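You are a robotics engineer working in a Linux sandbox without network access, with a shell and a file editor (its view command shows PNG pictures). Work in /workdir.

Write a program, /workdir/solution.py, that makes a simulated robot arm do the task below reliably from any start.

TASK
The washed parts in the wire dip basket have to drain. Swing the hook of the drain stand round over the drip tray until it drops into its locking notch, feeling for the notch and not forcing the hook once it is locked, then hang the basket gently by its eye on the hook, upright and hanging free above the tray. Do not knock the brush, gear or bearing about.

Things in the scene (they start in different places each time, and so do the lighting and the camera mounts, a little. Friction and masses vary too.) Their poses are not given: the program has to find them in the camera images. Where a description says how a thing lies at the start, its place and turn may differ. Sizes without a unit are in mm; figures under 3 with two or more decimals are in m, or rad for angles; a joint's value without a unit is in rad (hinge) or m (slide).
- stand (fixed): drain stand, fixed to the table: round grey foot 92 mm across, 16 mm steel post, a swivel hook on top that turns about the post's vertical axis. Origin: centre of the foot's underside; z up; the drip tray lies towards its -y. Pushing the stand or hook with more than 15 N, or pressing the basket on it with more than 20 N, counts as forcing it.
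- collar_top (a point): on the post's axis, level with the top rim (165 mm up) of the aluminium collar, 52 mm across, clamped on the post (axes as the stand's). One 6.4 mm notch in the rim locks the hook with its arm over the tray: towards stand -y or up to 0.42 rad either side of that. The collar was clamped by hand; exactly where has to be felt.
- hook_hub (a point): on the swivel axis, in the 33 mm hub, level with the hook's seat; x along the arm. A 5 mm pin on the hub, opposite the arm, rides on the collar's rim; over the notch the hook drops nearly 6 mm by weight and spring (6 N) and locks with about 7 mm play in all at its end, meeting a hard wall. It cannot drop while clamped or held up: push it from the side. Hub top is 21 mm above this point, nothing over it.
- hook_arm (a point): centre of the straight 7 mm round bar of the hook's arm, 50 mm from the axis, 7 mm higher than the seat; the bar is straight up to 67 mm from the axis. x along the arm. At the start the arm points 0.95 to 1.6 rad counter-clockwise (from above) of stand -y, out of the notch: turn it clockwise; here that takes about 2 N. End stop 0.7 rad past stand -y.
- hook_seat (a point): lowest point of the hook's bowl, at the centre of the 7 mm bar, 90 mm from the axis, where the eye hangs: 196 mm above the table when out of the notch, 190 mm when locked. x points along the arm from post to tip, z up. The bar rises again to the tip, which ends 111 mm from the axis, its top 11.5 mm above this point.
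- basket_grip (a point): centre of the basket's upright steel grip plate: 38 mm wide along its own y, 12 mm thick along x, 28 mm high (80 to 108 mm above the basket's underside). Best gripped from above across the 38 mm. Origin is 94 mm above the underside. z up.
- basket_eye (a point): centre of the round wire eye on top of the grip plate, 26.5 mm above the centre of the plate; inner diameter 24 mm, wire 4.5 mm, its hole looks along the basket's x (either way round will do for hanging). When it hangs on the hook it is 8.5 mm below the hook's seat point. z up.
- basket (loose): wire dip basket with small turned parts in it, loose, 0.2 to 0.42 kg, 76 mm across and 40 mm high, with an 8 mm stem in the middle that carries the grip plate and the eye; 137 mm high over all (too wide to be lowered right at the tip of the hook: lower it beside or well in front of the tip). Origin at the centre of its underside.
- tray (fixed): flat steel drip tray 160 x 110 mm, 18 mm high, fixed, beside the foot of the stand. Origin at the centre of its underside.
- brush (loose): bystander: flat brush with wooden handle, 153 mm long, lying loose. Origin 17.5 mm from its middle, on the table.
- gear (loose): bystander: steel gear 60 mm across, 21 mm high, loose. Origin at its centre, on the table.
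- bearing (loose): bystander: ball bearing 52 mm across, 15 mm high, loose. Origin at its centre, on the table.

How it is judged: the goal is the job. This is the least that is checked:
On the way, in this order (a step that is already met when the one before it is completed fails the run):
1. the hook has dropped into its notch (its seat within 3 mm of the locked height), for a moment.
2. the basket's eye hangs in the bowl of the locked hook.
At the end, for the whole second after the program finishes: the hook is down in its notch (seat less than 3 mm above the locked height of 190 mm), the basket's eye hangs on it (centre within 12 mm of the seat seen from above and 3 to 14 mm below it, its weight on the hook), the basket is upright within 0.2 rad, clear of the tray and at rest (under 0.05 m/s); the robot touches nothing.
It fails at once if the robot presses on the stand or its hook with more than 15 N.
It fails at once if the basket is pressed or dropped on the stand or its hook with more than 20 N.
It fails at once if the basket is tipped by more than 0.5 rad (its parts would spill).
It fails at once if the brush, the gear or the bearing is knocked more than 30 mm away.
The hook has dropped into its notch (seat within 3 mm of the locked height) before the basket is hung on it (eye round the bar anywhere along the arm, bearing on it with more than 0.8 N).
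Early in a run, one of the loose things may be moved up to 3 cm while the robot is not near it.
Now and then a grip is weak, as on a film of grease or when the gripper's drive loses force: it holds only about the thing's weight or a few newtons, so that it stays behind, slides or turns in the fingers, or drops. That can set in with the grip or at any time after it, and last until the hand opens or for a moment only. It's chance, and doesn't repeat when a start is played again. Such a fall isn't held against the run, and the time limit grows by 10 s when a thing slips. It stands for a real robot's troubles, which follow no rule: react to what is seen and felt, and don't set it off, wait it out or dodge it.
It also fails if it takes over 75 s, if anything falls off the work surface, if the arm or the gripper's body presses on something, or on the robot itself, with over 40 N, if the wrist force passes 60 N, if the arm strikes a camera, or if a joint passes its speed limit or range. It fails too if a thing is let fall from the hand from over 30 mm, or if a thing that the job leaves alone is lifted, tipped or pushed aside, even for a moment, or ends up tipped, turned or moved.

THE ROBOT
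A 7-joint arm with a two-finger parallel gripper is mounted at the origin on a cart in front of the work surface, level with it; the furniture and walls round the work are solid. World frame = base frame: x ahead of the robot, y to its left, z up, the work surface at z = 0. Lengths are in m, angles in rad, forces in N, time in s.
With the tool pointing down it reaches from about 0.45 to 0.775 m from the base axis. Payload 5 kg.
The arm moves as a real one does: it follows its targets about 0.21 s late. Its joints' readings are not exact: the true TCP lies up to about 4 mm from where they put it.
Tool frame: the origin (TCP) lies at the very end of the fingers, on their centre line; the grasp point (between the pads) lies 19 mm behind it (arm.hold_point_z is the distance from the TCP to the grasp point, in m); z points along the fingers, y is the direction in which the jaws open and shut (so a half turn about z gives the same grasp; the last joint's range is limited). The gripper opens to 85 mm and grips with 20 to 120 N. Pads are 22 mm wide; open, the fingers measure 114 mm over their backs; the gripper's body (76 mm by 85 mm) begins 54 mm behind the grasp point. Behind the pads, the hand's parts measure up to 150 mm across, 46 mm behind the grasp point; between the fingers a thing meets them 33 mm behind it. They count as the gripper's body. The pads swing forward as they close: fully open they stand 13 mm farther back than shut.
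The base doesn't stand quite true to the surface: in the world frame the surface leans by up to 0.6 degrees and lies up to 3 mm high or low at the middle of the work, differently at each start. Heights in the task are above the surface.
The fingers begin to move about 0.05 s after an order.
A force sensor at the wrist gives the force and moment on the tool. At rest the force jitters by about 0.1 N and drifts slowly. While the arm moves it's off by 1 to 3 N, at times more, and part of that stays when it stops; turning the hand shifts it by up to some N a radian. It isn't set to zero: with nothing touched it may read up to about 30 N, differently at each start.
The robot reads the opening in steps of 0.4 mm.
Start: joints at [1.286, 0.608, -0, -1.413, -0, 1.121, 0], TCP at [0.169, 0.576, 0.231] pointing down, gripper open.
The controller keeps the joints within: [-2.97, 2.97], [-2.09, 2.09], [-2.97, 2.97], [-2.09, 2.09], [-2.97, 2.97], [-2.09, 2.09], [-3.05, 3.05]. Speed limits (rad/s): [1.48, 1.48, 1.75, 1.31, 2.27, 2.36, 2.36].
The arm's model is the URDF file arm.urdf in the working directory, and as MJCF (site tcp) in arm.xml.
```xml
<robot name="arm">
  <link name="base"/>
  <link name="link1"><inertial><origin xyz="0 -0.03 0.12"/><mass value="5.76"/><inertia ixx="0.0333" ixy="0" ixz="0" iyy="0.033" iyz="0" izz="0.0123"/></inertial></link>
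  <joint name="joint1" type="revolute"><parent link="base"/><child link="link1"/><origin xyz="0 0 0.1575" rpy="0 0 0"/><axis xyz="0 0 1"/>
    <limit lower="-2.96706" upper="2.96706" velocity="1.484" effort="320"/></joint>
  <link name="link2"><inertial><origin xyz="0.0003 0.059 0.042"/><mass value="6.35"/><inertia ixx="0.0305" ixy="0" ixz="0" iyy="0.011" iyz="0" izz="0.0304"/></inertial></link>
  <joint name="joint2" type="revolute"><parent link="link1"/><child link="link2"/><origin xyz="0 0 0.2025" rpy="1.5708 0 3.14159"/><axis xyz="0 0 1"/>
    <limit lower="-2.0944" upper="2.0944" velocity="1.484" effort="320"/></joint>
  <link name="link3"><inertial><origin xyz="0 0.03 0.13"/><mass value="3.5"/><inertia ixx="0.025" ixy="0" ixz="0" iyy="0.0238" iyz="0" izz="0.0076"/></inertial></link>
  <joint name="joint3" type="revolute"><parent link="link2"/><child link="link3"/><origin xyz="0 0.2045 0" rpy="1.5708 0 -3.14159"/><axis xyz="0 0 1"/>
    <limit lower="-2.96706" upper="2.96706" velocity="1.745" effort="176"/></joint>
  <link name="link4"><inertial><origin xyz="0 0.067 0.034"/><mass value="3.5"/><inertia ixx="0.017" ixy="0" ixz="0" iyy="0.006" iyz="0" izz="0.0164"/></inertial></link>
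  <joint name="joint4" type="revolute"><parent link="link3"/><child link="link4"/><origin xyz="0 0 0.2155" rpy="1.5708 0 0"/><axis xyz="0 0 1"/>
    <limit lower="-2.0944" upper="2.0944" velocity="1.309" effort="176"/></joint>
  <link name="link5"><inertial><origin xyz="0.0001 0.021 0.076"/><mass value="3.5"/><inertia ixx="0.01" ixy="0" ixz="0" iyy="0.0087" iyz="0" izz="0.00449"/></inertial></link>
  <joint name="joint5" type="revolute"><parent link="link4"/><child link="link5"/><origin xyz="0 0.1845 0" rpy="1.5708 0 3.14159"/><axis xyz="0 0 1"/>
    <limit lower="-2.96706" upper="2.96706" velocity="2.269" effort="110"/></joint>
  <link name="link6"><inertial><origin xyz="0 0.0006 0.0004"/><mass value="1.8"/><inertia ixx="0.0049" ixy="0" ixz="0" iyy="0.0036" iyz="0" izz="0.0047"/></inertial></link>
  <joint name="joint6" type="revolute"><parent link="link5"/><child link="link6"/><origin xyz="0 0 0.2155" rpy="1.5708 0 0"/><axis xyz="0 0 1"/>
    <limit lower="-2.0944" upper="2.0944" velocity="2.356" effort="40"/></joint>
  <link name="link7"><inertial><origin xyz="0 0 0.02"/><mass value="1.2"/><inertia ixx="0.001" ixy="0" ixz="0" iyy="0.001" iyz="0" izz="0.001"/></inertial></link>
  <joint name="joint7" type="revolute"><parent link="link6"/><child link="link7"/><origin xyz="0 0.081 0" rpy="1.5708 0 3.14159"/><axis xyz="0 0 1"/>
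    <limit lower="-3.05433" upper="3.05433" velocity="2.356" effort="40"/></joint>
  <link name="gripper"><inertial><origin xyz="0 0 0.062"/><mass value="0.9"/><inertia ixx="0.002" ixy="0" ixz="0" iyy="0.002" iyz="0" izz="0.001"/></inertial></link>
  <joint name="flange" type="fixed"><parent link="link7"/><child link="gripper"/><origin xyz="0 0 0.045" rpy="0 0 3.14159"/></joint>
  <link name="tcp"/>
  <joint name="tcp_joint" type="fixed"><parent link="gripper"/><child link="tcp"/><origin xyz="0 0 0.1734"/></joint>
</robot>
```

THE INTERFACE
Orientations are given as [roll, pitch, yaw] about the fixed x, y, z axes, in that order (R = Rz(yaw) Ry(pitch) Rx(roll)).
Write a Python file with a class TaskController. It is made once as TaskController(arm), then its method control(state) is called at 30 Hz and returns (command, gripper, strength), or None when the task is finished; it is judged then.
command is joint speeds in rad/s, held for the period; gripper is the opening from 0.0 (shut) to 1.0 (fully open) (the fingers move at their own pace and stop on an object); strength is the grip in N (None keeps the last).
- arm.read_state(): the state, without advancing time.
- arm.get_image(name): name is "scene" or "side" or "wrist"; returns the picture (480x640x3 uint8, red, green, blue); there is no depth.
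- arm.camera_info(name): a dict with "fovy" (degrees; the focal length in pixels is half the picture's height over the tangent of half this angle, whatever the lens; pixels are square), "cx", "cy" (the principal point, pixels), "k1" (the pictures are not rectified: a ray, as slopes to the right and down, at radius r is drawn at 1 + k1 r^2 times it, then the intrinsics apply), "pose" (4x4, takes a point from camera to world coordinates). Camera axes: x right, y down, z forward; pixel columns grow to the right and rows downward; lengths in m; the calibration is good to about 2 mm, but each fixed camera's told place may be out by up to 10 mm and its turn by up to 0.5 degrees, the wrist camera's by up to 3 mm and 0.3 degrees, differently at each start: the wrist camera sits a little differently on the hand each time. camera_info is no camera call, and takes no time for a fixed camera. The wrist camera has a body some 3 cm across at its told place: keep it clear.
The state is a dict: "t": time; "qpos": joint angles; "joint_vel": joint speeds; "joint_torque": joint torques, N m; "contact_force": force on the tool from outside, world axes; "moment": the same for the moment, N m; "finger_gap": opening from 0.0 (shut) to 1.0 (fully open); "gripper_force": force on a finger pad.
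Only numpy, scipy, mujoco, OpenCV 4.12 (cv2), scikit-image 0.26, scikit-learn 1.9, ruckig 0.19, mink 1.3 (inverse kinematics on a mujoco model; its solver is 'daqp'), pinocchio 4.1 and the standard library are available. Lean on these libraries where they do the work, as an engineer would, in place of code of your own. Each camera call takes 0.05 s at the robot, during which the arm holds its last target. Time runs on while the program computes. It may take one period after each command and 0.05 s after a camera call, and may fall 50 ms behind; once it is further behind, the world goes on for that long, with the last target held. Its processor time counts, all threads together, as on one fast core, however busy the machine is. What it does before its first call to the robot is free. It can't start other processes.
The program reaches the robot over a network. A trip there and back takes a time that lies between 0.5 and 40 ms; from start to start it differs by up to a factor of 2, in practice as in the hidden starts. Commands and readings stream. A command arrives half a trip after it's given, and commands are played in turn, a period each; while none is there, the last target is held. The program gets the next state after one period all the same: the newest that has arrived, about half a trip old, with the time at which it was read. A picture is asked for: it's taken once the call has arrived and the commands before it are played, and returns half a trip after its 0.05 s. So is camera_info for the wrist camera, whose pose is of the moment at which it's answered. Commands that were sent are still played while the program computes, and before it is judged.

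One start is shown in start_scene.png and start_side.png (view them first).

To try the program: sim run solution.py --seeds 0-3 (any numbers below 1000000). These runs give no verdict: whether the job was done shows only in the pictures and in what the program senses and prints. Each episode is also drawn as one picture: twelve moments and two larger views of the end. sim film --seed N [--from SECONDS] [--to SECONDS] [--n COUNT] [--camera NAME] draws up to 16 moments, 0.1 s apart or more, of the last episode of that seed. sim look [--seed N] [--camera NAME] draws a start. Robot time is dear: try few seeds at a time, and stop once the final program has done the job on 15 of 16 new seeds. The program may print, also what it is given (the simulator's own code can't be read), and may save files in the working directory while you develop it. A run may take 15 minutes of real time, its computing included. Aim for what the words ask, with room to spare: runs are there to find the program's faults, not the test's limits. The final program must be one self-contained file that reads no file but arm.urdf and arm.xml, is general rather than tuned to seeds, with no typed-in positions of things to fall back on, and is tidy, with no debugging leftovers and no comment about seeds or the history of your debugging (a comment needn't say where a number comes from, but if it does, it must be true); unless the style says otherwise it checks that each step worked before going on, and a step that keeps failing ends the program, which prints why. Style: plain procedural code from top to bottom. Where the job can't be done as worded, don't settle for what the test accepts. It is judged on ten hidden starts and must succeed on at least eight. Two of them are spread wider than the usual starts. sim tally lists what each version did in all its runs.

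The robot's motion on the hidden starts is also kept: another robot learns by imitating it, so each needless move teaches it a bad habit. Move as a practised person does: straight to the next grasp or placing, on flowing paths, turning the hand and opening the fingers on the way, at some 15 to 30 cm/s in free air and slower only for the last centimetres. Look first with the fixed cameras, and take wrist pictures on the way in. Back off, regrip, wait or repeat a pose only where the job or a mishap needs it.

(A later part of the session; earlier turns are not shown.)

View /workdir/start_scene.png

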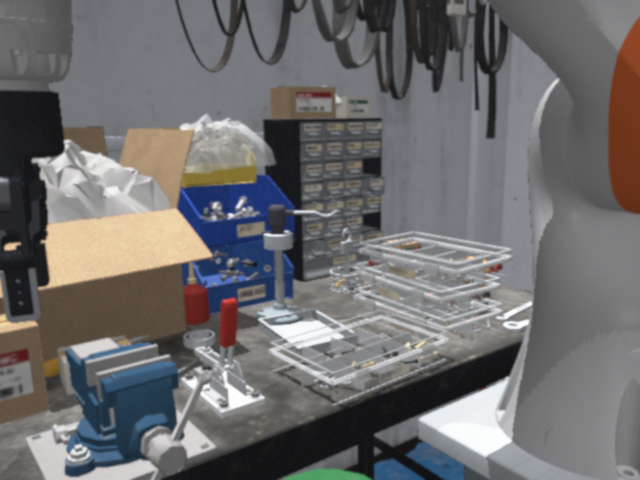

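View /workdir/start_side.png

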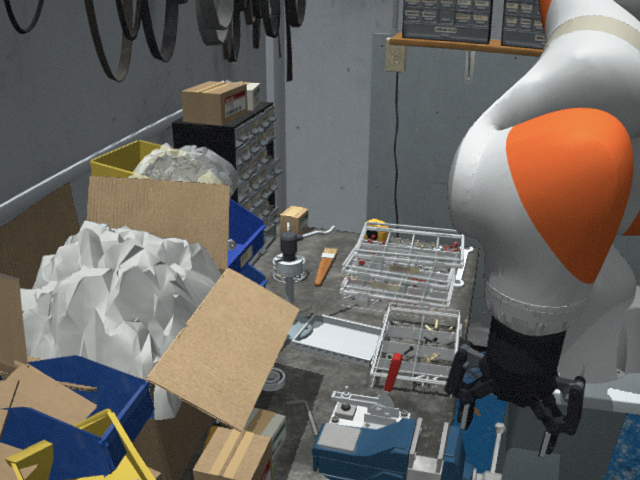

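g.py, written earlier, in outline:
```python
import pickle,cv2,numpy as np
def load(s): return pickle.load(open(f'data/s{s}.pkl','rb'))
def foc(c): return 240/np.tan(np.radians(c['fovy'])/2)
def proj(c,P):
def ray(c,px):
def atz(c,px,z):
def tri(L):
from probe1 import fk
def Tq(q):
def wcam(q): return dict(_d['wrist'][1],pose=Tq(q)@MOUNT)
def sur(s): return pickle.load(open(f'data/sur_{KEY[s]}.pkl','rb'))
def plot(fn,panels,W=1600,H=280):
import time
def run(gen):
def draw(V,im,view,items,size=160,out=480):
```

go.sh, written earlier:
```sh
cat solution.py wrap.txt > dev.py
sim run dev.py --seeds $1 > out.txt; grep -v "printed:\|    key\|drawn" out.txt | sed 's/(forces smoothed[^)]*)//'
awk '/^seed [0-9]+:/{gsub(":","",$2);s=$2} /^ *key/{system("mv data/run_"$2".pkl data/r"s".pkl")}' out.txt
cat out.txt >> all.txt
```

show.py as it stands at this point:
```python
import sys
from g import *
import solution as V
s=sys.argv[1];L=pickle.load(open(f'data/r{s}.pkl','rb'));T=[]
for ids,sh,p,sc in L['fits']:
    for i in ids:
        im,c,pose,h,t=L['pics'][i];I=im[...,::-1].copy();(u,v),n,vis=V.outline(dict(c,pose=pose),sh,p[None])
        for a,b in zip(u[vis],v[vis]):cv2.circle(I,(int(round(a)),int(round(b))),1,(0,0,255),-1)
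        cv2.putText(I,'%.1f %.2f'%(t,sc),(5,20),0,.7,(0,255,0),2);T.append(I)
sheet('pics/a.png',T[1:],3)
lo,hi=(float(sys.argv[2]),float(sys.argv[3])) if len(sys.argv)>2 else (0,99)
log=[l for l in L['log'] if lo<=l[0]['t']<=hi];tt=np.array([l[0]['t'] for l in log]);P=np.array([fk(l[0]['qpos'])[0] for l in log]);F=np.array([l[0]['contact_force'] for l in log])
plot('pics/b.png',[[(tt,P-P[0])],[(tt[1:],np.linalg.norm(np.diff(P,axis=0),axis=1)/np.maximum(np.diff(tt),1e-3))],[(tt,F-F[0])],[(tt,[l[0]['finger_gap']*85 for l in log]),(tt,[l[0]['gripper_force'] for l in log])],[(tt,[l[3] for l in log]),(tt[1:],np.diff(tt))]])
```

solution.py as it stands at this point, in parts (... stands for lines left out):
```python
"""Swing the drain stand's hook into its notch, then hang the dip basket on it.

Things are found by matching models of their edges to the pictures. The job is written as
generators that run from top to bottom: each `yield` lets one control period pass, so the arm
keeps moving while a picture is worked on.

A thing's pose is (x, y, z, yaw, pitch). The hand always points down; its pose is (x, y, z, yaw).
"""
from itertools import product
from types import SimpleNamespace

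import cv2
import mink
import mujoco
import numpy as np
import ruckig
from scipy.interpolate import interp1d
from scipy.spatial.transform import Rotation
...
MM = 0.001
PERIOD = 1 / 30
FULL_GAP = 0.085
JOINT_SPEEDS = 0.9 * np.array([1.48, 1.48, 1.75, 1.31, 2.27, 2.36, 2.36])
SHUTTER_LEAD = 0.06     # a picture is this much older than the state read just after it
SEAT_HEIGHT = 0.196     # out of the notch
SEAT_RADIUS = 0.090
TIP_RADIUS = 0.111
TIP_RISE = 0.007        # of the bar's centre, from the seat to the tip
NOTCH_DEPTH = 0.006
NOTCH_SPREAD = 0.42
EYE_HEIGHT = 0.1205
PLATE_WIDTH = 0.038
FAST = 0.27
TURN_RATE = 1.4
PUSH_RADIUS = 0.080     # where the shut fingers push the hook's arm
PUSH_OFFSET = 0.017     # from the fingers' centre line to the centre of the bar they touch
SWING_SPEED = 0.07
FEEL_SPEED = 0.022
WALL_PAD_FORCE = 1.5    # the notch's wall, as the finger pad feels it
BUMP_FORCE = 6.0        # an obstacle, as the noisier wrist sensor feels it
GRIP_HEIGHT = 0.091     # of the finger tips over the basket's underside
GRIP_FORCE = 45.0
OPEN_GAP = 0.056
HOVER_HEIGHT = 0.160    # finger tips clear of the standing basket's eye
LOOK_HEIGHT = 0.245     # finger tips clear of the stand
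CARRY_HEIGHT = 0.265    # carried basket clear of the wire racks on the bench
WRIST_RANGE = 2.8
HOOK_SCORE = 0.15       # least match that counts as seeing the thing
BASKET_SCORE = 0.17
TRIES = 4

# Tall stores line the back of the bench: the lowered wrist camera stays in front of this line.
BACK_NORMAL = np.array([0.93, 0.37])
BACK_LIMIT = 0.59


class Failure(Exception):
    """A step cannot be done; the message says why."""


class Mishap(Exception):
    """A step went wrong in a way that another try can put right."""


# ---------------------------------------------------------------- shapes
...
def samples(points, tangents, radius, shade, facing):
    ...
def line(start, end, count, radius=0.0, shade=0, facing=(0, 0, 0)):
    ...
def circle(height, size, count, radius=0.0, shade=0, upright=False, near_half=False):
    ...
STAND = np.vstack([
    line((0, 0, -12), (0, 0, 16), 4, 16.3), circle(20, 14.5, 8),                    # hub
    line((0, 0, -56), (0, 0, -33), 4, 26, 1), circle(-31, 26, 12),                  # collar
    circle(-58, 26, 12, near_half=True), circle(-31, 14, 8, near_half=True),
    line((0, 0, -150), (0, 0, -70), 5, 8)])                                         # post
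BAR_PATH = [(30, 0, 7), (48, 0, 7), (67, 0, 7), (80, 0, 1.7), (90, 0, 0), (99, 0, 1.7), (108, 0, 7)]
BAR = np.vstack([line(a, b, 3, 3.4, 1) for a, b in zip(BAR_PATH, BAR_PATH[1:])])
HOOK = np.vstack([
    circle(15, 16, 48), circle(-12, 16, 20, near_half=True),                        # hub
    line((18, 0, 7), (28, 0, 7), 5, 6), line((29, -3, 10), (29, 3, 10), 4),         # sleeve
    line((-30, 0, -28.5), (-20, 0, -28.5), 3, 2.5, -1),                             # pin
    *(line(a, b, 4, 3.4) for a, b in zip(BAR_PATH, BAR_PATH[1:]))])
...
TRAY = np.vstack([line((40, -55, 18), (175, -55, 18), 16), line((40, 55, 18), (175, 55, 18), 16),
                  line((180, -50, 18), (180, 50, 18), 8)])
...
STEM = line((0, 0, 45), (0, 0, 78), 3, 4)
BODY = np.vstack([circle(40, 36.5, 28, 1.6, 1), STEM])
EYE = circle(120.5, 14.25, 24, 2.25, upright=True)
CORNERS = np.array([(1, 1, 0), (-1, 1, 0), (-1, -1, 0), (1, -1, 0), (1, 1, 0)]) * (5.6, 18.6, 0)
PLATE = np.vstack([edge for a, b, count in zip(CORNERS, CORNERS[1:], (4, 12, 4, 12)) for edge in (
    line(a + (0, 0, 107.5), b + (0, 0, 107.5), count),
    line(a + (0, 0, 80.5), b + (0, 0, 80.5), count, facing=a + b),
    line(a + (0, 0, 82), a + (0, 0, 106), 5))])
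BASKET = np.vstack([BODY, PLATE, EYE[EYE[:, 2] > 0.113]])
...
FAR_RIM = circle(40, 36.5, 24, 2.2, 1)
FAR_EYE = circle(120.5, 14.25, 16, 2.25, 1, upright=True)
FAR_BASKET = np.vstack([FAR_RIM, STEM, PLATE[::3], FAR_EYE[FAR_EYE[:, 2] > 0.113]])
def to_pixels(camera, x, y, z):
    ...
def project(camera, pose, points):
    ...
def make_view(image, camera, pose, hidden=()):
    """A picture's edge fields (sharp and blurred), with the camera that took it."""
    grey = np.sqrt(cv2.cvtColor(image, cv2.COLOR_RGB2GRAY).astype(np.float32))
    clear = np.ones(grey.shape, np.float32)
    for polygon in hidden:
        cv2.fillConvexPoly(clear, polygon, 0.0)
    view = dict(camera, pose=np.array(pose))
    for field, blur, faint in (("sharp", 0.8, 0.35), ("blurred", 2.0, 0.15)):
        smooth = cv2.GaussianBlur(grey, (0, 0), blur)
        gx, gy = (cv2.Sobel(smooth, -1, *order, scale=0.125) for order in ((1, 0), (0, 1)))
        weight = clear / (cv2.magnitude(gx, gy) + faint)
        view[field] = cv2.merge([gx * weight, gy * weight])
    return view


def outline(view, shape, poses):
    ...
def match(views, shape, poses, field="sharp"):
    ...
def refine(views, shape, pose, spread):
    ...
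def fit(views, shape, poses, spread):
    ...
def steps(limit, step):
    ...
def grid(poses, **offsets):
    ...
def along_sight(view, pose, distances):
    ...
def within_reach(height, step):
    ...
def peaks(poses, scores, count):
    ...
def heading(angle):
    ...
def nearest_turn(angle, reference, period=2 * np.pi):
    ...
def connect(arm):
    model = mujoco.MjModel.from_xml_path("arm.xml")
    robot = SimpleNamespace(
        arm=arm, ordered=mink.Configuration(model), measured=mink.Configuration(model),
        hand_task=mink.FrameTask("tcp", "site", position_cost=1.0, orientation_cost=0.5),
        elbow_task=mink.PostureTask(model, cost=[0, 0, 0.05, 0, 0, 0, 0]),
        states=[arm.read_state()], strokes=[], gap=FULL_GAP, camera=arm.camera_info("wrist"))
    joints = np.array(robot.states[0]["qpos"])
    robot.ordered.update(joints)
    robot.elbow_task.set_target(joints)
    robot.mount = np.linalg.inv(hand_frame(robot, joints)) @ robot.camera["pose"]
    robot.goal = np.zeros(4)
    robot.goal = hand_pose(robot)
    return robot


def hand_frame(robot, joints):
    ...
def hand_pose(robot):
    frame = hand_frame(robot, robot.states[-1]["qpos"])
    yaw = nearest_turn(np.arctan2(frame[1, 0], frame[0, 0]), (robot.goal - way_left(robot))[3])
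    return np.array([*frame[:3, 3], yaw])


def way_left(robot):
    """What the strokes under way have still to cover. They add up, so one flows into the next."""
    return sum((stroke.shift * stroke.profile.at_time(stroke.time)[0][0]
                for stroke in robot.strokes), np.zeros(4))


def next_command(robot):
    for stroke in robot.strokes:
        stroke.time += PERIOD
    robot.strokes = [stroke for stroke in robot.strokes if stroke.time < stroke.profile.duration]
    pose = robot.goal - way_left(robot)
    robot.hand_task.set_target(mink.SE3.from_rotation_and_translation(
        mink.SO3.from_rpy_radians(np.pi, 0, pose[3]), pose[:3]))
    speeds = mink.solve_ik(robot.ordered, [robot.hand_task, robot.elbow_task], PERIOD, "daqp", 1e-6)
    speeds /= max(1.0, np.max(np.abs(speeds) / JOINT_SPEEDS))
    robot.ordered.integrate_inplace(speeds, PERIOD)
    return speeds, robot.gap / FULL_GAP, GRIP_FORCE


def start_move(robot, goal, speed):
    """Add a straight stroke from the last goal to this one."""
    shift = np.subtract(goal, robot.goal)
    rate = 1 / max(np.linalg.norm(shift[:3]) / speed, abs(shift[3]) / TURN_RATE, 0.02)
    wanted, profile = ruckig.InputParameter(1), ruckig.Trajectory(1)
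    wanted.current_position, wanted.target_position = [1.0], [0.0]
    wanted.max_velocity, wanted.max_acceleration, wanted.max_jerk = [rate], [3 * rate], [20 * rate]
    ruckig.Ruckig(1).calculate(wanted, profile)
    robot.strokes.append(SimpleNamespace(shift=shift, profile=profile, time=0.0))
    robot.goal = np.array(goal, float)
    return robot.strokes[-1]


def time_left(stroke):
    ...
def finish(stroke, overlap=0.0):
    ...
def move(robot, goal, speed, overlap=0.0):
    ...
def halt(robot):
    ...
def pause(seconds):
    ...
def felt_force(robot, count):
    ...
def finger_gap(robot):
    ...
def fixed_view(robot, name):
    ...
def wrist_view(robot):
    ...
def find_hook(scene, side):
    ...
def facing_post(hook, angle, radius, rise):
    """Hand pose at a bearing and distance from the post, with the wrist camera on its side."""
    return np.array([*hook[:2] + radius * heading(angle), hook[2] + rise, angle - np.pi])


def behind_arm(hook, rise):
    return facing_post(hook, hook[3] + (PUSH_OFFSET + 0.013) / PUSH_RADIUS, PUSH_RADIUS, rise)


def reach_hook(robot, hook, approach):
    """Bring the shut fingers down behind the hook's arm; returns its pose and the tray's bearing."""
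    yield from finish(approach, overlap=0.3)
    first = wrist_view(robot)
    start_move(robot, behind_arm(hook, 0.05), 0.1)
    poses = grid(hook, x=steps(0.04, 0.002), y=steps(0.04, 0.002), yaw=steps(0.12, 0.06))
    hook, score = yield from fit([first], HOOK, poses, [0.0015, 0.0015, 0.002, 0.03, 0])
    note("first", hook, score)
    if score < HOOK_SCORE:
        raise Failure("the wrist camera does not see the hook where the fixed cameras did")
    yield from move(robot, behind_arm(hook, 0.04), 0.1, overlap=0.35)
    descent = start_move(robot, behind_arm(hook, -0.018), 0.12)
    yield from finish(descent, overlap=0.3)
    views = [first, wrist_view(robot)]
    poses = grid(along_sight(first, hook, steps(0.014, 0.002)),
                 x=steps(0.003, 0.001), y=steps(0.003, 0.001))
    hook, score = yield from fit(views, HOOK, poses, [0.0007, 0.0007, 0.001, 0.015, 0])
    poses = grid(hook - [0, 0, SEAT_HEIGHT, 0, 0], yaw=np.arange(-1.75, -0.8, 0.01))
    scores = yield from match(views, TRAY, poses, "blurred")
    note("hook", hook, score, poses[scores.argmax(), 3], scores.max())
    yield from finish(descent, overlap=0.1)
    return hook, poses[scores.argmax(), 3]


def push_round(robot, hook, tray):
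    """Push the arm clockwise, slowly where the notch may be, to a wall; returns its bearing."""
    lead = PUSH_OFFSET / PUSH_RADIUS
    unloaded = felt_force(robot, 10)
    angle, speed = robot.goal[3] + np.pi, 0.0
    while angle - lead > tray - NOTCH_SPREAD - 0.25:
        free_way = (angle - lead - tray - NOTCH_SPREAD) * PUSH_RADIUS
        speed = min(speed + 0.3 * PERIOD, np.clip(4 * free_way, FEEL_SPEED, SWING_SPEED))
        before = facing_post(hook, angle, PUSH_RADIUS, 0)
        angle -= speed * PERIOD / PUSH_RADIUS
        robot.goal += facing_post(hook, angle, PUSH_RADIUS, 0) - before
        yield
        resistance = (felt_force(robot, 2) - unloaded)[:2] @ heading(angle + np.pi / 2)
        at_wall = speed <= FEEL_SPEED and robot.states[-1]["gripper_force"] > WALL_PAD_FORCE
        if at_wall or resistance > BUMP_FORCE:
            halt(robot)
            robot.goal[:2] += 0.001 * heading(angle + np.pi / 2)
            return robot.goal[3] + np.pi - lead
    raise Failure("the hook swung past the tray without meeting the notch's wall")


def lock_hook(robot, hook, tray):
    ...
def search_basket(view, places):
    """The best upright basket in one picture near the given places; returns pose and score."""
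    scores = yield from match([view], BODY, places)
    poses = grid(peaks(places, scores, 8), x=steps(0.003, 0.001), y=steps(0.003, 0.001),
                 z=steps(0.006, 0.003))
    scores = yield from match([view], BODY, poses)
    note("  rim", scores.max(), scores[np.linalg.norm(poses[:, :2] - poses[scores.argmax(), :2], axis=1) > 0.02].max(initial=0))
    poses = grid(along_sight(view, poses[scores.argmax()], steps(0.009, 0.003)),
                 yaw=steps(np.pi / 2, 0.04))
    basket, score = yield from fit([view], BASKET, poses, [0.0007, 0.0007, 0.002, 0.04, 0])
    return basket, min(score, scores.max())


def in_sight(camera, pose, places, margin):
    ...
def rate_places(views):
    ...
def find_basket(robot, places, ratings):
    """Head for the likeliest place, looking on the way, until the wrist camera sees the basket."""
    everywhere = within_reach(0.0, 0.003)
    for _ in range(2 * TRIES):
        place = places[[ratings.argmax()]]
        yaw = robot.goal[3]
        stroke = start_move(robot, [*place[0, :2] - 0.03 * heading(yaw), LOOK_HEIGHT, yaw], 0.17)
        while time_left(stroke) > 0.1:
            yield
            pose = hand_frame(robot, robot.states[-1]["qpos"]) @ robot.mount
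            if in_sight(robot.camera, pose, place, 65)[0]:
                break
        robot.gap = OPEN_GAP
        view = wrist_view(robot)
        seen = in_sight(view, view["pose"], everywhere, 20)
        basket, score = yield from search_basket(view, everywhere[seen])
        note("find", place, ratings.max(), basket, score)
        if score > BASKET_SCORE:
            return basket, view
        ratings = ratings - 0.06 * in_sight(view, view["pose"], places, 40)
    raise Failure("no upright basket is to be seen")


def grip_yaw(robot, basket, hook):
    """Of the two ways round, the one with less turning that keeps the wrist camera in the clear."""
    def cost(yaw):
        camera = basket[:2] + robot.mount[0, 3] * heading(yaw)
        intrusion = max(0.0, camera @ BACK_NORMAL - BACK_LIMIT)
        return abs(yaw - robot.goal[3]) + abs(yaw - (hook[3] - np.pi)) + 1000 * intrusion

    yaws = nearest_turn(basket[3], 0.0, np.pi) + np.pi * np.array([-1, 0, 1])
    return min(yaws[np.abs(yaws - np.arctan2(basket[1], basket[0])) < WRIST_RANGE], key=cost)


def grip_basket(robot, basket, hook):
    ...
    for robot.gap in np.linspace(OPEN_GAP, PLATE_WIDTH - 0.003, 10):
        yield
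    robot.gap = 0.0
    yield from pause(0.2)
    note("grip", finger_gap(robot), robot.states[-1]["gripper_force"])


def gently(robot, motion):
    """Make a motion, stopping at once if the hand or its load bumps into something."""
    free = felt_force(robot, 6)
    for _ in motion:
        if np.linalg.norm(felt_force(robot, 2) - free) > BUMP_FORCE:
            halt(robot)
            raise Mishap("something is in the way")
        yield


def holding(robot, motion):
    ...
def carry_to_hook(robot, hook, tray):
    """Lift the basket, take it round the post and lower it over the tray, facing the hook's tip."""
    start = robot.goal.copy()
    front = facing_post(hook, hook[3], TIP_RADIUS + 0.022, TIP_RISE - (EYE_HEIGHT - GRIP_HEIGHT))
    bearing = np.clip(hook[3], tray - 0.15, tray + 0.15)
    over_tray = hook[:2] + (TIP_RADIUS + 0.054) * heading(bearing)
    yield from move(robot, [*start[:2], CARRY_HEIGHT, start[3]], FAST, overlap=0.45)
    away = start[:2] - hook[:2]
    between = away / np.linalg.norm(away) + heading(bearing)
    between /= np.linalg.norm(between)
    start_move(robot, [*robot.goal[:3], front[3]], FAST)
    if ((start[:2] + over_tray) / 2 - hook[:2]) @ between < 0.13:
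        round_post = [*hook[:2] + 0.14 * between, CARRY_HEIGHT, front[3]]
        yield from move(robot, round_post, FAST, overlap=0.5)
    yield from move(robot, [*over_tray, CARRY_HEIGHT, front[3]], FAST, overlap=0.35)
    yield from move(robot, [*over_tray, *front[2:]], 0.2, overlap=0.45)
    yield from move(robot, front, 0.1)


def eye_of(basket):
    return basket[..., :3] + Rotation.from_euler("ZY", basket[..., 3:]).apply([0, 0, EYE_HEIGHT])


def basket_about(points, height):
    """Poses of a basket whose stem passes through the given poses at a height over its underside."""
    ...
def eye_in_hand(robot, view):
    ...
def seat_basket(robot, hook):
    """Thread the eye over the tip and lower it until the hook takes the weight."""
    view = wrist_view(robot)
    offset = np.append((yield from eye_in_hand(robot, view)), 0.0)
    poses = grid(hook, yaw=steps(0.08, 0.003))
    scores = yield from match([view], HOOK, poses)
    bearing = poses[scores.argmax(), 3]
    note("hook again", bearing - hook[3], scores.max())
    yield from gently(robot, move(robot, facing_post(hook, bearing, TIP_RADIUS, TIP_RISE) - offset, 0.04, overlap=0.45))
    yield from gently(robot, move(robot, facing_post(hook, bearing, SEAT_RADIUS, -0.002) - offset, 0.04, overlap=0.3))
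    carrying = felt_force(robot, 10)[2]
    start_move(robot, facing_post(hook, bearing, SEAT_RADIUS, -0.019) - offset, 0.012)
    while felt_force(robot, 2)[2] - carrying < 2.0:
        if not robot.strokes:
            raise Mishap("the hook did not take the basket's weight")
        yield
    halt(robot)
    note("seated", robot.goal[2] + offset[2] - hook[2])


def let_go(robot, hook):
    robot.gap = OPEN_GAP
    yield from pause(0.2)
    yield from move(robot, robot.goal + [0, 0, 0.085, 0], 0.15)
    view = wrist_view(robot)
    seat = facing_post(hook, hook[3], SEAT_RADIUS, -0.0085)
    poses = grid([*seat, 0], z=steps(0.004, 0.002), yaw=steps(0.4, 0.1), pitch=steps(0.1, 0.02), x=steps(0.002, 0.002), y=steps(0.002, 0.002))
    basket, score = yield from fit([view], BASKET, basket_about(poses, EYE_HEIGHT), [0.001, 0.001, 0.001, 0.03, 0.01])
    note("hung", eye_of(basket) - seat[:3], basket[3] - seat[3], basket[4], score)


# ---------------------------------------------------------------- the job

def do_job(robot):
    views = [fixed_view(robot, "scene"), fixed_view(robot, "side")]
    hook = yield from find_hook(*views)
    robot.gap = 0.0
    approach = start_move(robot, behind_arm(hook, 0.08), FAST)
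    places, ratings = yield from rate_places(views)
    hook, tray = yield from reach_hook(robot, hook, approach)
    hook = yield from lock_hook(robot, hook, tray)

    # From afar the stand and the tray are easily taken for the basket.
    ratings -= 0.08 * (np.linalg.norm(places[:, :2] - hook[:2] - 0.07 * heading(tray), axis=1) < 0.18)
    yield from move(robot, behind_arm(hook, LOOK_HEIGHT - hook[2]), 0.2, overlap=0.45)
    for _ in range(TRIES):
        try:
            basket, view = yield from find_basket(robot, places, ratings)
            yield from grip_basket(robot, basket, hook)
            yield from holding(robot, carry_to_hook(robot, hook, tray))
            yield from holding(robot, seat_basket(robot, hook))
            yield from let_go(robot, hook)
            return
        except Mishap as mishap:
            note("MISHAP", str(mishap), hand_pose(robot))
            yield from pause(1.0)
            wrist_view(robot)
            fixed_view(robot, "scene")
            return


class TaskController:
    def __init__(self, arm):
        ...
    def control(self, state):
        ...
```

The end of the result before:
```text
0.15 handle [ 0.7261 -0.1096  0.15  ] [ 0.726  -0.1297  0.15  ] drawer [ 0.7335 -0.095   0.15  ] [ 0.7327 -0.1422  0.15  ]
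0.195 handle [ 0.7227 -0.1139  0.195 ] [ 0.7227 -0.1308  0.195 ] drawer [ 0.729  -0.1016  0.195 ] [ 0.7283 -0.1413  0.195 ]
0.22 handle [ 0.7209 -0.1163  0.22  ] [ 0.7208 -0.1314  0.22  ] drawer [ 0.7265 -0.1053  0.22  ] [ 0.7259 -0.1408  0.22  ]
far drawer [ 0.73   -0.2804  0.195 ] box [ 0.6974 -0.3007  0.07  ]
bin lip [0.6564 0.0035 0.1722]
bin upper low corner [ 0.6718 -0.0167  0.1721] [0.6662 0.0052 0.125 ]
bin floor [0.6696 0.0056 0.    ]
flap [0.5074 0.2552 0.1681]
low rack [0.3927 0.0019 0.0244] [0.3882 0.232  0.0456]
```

```bash
cd /workdir; python3 - <<'E'
p='/workdir/solution.py';s=open(p).read()
def R(a,b):
    global s
    assert s.count(a)==1,a
    s=s.replace(a,b)
def B(a,b,new):
    global s
    i=s.index(a);j=s.index(b,i);s=s[:i]+new+s[j:]
R("The hand always points down; its pose is (x, y, z, yaw).","The hand's pose is (x, y, z, yaw, lean): it points down,\nor leans a little in the plane of its jaws.")
B("# Tall stores","\n\nclass Failure",'''# Space the hand keeps out of when it reaches down to the bench (low corner, high corner):
# the bench's built-in drawer cabinet, bins and stack of wire racks.
KEEP_OUT = np.array([[(0.737, -0.35, 0.0), (1.0, -0.09, 0.36)],
                     [(0.655, -0.005, 0.0), (1.0, 0.26, 0.22)],
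                     [(0.2, -0.17, 0.0), (0.485, -0.01, 0.143)]])
''')
R('("sharp", 0.8, 0.35)','("sharp", 0.8, 0.25)')
R("    robot.goal = np.zeros(4)\n","    robot.goal = np.zeros(5)\n")
R("for stroke in robot.strokes), np.zeros(4))","for stroke in robot.strokes), np.zeros(5))")
R('''    yaw = nearest_turn(np.arctan2(frame[1, 0], frame[0, 0]), (robot.goal - way_left(robot))[3])
    return np.array([*frame[:3, 3], yaw])
''','''    yaw, _, roll = Rotation.from_matrix(frame[:3, :3]).as_euler("ZYX")
    ordered = robot.goal - way_left(robot)
    return np.array([*frame[:3, 3], nearest_turn(yaw, ordered[3]), nearest_turn(roll - np.pi, 0.0)])


def hand_turn(pose):
    return Rotation.from_euler("ZX", [pose[3], np.pi + pose[4]])


def drawn_back(pose, height):
    """The hand's pose, moved along its fingers to the given height."""
    fingers = hand_turn(pose).apply([0, 0, 1])
    return pose + [*fingers * (height - pose[2]) / fingers[2], 0, 0]
''')
R("from_rpy_radians(np.pi, 0, pose[3])","from_rpy_radians(np.pi + pose[4], 0, pose[3])")
R("abs(shift[3]) / TURN_RATE","np.abs(shift[3:]).max() / TURN_RATE")
R("hook[2] + rise, angle - np.pi])","hook[2] + rise, angle - np.pi, 0.0])")
B("def reach_hook","def push_round",'''def reach_hook(robot, hook, approach):
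    """Bring the shut fingers down behind the hook's arm; returns its pose and the tray's bearing."""
    yield from finish(approach, overlap=0.3)
    start_move(robot, behind_arm(hook, 0.05), 0.1)
    yield from finish(approach, overlap=0.1)
    view = wrist_view(robot)
    poses = grid(hook, x=steps(0.04, 0.002), y=steps(0.04, 0.002), yaw=steps(0.12, 0.06))
    hook, score = yield from fit([view], HOOK, poses, [0.0015, 0.0015, 0.0, 0.03, 0])
    note("first", hook, score)
    if score < HOOK_SCORE:
        raise Failure("the wrist camera does not see the hook where the fixed cameras did")
    yield from move(robot, behind_arm(hook, 0.04), 0.1, overlap=0.45)
    descent = start_move(robot, behind_arm(hook, -0.018), 0.12)
    poses = grid(hook - [0, 0, SEAT_HEIGHT, 0, 0], yaw=np.arange(-1.75, -0.8, 0.01))
    tray = poses[(yield from match([view], TRAY, poses, "blurred")).argmax(), 3]
    yield from finish(descent)

    # The height is taken from the same viewpoint as after the swing, so that the drop shows true.
    poses = grid(hook, x=steps(0.006, 0.001), y=steps(0.006, 0.001), z=steps(0.009, 0.003))
    hook, score = yield from fit([wrist_view(robot)], HOOK, poses, [0.0005, 0.0005, 0.0015, 0.02, 0])
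    note("hook", hook, score, tray)
    return hook, tray


''')
R("LOOK_HEIGHT, yaw], 0.17)","LOOK_HEIGHT, yaw, 0], 0.17)")
R("            return basket, view\n","            return basket\n")
B("def grip_yaw","def gently",'''def choose_grip(robot, basket, hook):
    """The grip, either way round and leaning if need be, with room for the hand and least turning."""
    # Centre and radius of the parts that stick out: camera, finger links and wrist.
    parts = np.array([(*robot.mount[:3, 3], 0.035), (0, 0.055, -0.095, 0.02), (0, -0.055, -0.095, 0.02),
                      (0, 0.048, -0.055, 0.02), (0, -0.048, -0.055, 0.02), (0, 0, -0.25, 0.06)])

    def cost(grip):
        centres = (grip[:3] + hand_turn(grip).apply(parts[:, :3]))[:, None]
        room = np.linalg.norm(centres - np.clip(centres, KEEP_OUT[:, 0], KEEP_OUT[:, 1]), axis=2)
        intrusion = np.maximum(parts[:, 3:] - room, 0.0).sum()
        turning = abs(grip[3] - robot.goal[3]) + abs(grip[3] - (hook[3] - np.pi))
        return turning + 20 * abs(grip[4]) + 1000 * intrusion

    yaws = nearest_turn(basket[3], 0.0, np.pi) + np.pi * np.array([-1, 0, 1])
    yaws = yaws[np.abs(yaws - np.arctan2(basket[1], basket[0])) < WRIST_RANGE]
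    return min((grip_on(basket, *turn) for turn in product(yaws, steps(0.28, 0.04))), key=cost)


def grip_on(basket, yaw, lean):
    pads = np.array([*basket[:2], basket[2] + GRIP_HEIGHT + 0.01, yaw, lean])
    return drawn_back(pads, basket[2] + GRIP_HEIGHT)


def grip_basket(robot, basket, hook):
    """Come down over the grip plate, with a last look on the way in, and close on it."""
    grip = choose_grip(robot, basket, hook)
    yield from move(robot, drawn_back(grip, basket[2] + HOVER_HEIGHT), 0.15, overlap=0.2)
    while np.linalg.norm(way_left(robot)[:2]) > 0.004:
        yield
    nearby = grid(basket, x=steps(0.04, 0.002), y=steps(0.04, 0.002))
    basket, score = yield from search_basket(wrist_view(robot), nearby)
    note("hover", basket, score, grip[3:])
    if score < BASKET_SCORE:
        raise Mishap("the basket is not under the hand")
    grip = grip_on(basket, nearest_turn(basket[3], grip[3], np.pi), grip[4])
    over = drawn_back(grip, robot.goal[2])
    lined_up = np.linalg.norm(over[:2] - robot.goal[:2]) < 0.008 and abs(over[3] - robot.goal[3]) < 0.25
    yield from move(robot, over, 0.1, overlap=1.0 if lined_up else 0.2)
    yield from gently(robot, move(robot, grip, 0.11))
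    for gap in np.linspace(OPEN_GAP, PLATE_WIDTH - 0.003, 10):
        robot.gap = gap
        yield
    robot.gap = 0.0
    yield from pause(0.2)
    note("grip", finger_gap(robot), robot.states[-1]["gripper_force"])


''')
B("    yield from move(robot, [*start[:2], CARRY","def eye_of",'''    yield from move(robot, [*start[:4], 0.0], FAST, overlap=0.45)
    away = start[:2] - hook[:2]
    between = away / np.linalg.norm(away) + heading(bearing)
    between /= np.linalg.norm(between)
    start_move(robot, [*start[:3], *front[3:]], FAST)
    if ((start[:2] + over_tray) / 2 - hook[:2]) @ between < 0.13:
        round_post = [*hook[:2] + 0.14 * between, CARRY_HEIGHT, *front[3:]]
        yield from move(robot, round_post, FAST, overlap=0.5)
    yield from move(robot, [*over_tray, CARRY_HEIGHT, *front[3:]], FAST, overlap=0.35)
    yield from move(robot, [*over_tray, *front[2:]], 0.2, overlap=0.45)
    yield from move(robot, front, 0.1)
    while robot.strokes:
        yield


''')
R("    start = robot.goal.copy()\n","    start = drawn_back(robot.goal, CARRY_HEIGHT)\n")
R("eye_in_hand(robot, view)), 0.0)","eye_in_hand(robot, view)), [0.0, 0.0])")
R("robot.goal + [0, 0, 0.085, 0]","robot.goal + [0, 0, 0.085, 0, 0]")
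R("grid([*seat, 0], z","grid(seat, z")
R("basket, view = yield from find_basket","basket = yield from find_basket")
open(p,'w').write(s)
# flap probe
open('/workdir/probe2.py','w').write(s+'''
def do_job(robot):
    robot.gap=0
    yield from move(robot,[.54,.275,.23,.4,0],.27)
    yield from pause(.4)
    f=felt_force(robot,5);start_move(robot,[.54,.275,.15,.4,0],.02)
    while robot.strokes and np.linalg.norm(felt_force(robot,2)-f)<3: yield
    halt(robot);print(hand_pose(robot),felt_force(robot,2)-f);yield
''')
E
sim run probe2.py --seeds 5; bash go.sh 3-6
```

```text
seed 5: ran (8.54 s)
  peaks (forces smoothed over 0.04 s; joint_speed as a share of its limit): {'wrist_N': 1.47, 'joint_speed': 0.33}
  printed:
    [ 5.39992429e-01  2.74981706e-01  1.50909128e-01  3.99970459e-01
     -1.40291612e-05] [-0.38927917  0.11393716 -0.42326667]
seed 5 drawn, picture: /workdir/pics/film_29_5.png
1 run
seed 3: ran (20.97 s)
  peaks : {'wrist_N': 13.42, 'joint_speed': 0.75}
    3.39 first [0.5696, 0.112, 0.194, 4.3687, 0.0] 0.4691
    4.66 hook [0.5712, 0.1112, 0.1973, 4.3676, 0.0] 0.4238 3.1687
    7.50 lock [0.5719, 0.1114, 0.1917, 3.2958, 0.0] 0.3527 drop 0.0056 felt 0.0525 rel 0.1271
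    8.93   rim 0.5122 0.0895
    9.00 find [[0.653, -0.105, 0.0, 1.8, 0.0]] 0.2905 [0.6746, -0.1188, 0.0016, -1.3279, 0.0] 0.4404
    10.23   rim 0.3399 0.0587
    10.38 hover [0.6758, -0.1208, 0.0022, -1.3527, 0.0] 0.3133 [1.8137, -0.12]
    12.04 grip 0.0371 44.0407
    15.68 held [0.0007, -0.0009, 0.0297] -0.0184 0.0127 0.179
    15.68 hook again 0.037 0.1103
    18.18 seated -0.0102
    19.65 hung [-0.0019, 0.0019, 0.0036] -0.3853 -0.046 0.181
seed 4: ran (23.85 s)
  peaks : {'wrist_N': 9.42, 'joint_speed': 0.59}
    3.48 first [0.602, 0.1393, 0.198, 4.5167, 0.0] 0.5455
    4.76 hook [0.6038, 0.1383, 0.1983, 4.5106, 0.0] 0.4487 2.9567
    7.54 lock [0.6054, 0.1387, 0.1917, 3.2149, 0.0] 0.4192 drop 0.0066 felt 0.0574 rel 0.2582
    9.57   rim 0.542 0.0717
    9.63 find [[0.617, -0.213, 0.0, 0.3, 0.0]] 0.3384 [0.6329, -0.2289, -0.0002, 0.1368, 0.0] 0.52
    12.40   rim 0.332 0.0504
    12.55 hover [0.6339, -0.2311, 0.0033, 0.1224, 0.0] 0.332 [-3.0048, 0.0]
    14.18 grip 0.0367 45.6856
    18.17 held [-0.0029, 0.0001, 0.0242] -0.0001 -0.0345 0.2378
    18.17 hook again 0.031 0.1889
    21.03 seated -0.0132
    22.52 hung [0.0024, -0.0023, -0.0021] 0.094 0.0023 0.2883
seed 5: ran (24.89 s)
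  peaks : {'wrist_N': 12.04, 'joint_speed': 0.57}
    3.32 first [0.5969, 0.1673, 0.198, 4.4097, 0.0] 0.4924
    4.62 hook [0.5989, 0.166, 0.1978, 4.4136, 0.0] 0.4251 2.9897
    9.57 lock [0.601, 0.1628, 0.191, 2.6048, 0.0] 0.4793 drop 0.0068 felt 0.0584 rel -0.3849
    12.03   rim 0.4537 0.1414
    12.09 find [[0.53, -0.225, 0.0, 0.9, 0.0]] 0.1817 [0.5075, -0.2387, -0.0042, -1.4929, 0.0] 0.4537
    13.36   rim 0.5102 0.0548
    13.50 hover [0.5082, -0.2391, -0.0032, -1.4903, 0.0] 0.4324 [-1.4929, 0.0]
    15.17 grip 0.0367 44.3737
    19.42 held [-0.0006, -0.0001, 0.027] -0.0289 -0.0116 0.2574
    19.42 hook again 0.043 0.1735
    22.08 seated -0.0117
    23.57 hung [-0.0002, -0.0033, -0.0023] 0.0548 0.0134 0.2992
seed 6: ran (21.72 s)
  peaks : {'wrist_N': 10.01, 'joint_speed': 0.47}
    3.35 first [0.5899, 0.1217, 0.198, 4.08, 0.0] 0.4613
    4.70 hook [0.5912, 0.1213, 0.2026, 4.0739, 0.0] 0.4612 3.09
    7.52 lock [0.5913, 0.1209, 0.1965, 3.1705, 0.0] 0.4296 drop 0.0061 felt 0.0445 rel 0.0805
    9.49   rim 0.5527 0.0962
    9.56 find [[0.578, -0.231, 0.0, 0.3, 0.0]] 0.2988 [0.6033, -0.241, 0.0054, -0.3097, 0.0] 0.4883
    10.49   rim 0.5207 0.0331
    10.64 hover [0.6035, -0.242, 0.0051, -0.2939, 0.0] 0.4409 [-0.3097, 0.0]
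    12.31 grip 0.0367 44.7231
    16.15 held [-0.001, -0.0005, 0.0222] -0.0024 -0.0074 0.3115
    16.15 hook again 0.04 0.1904
    18.92 seated -0.0125
    20.40 hung [0.0017, -0.0022, -0.0016] 0.0751 0.0001 0.3135
4 run
```

```bash
cd /workdir; cat > ends.py <<'E'
import sys
from g import *
import solution as V
T=[]
for s in sys.argv[1:]:
    L=pickle.load(open(f'data/r{s}.pkl','rb'));n=len(L['pics'])
    for i in (n-2,n-1):
        F=[f for f in L['fits'] if f[0]==[i]];im,c,pose,h,t=L['pics'][i]
        if F:
            f=max(F,key=lambda f:f[3]);I=draw(V,im,dict(c,pose=pose),[(f[1],f[2])],250,480)
        else:I=cv2.resize(im[:,80:560,::-1],(480,480))
        cv2.putText(I,s,(5,25),0,.9,(0,255,0),2);T.append(I)
sheet('pics/a.png',T,4)
E
python3 ends.py 3 4 5 6 7 8; python3 show.py 3 >/dev/null; python3 ends.py 3 4 5 6 7 8
```

View /workdir/pics/a.png

View /workdir/pics/b.png

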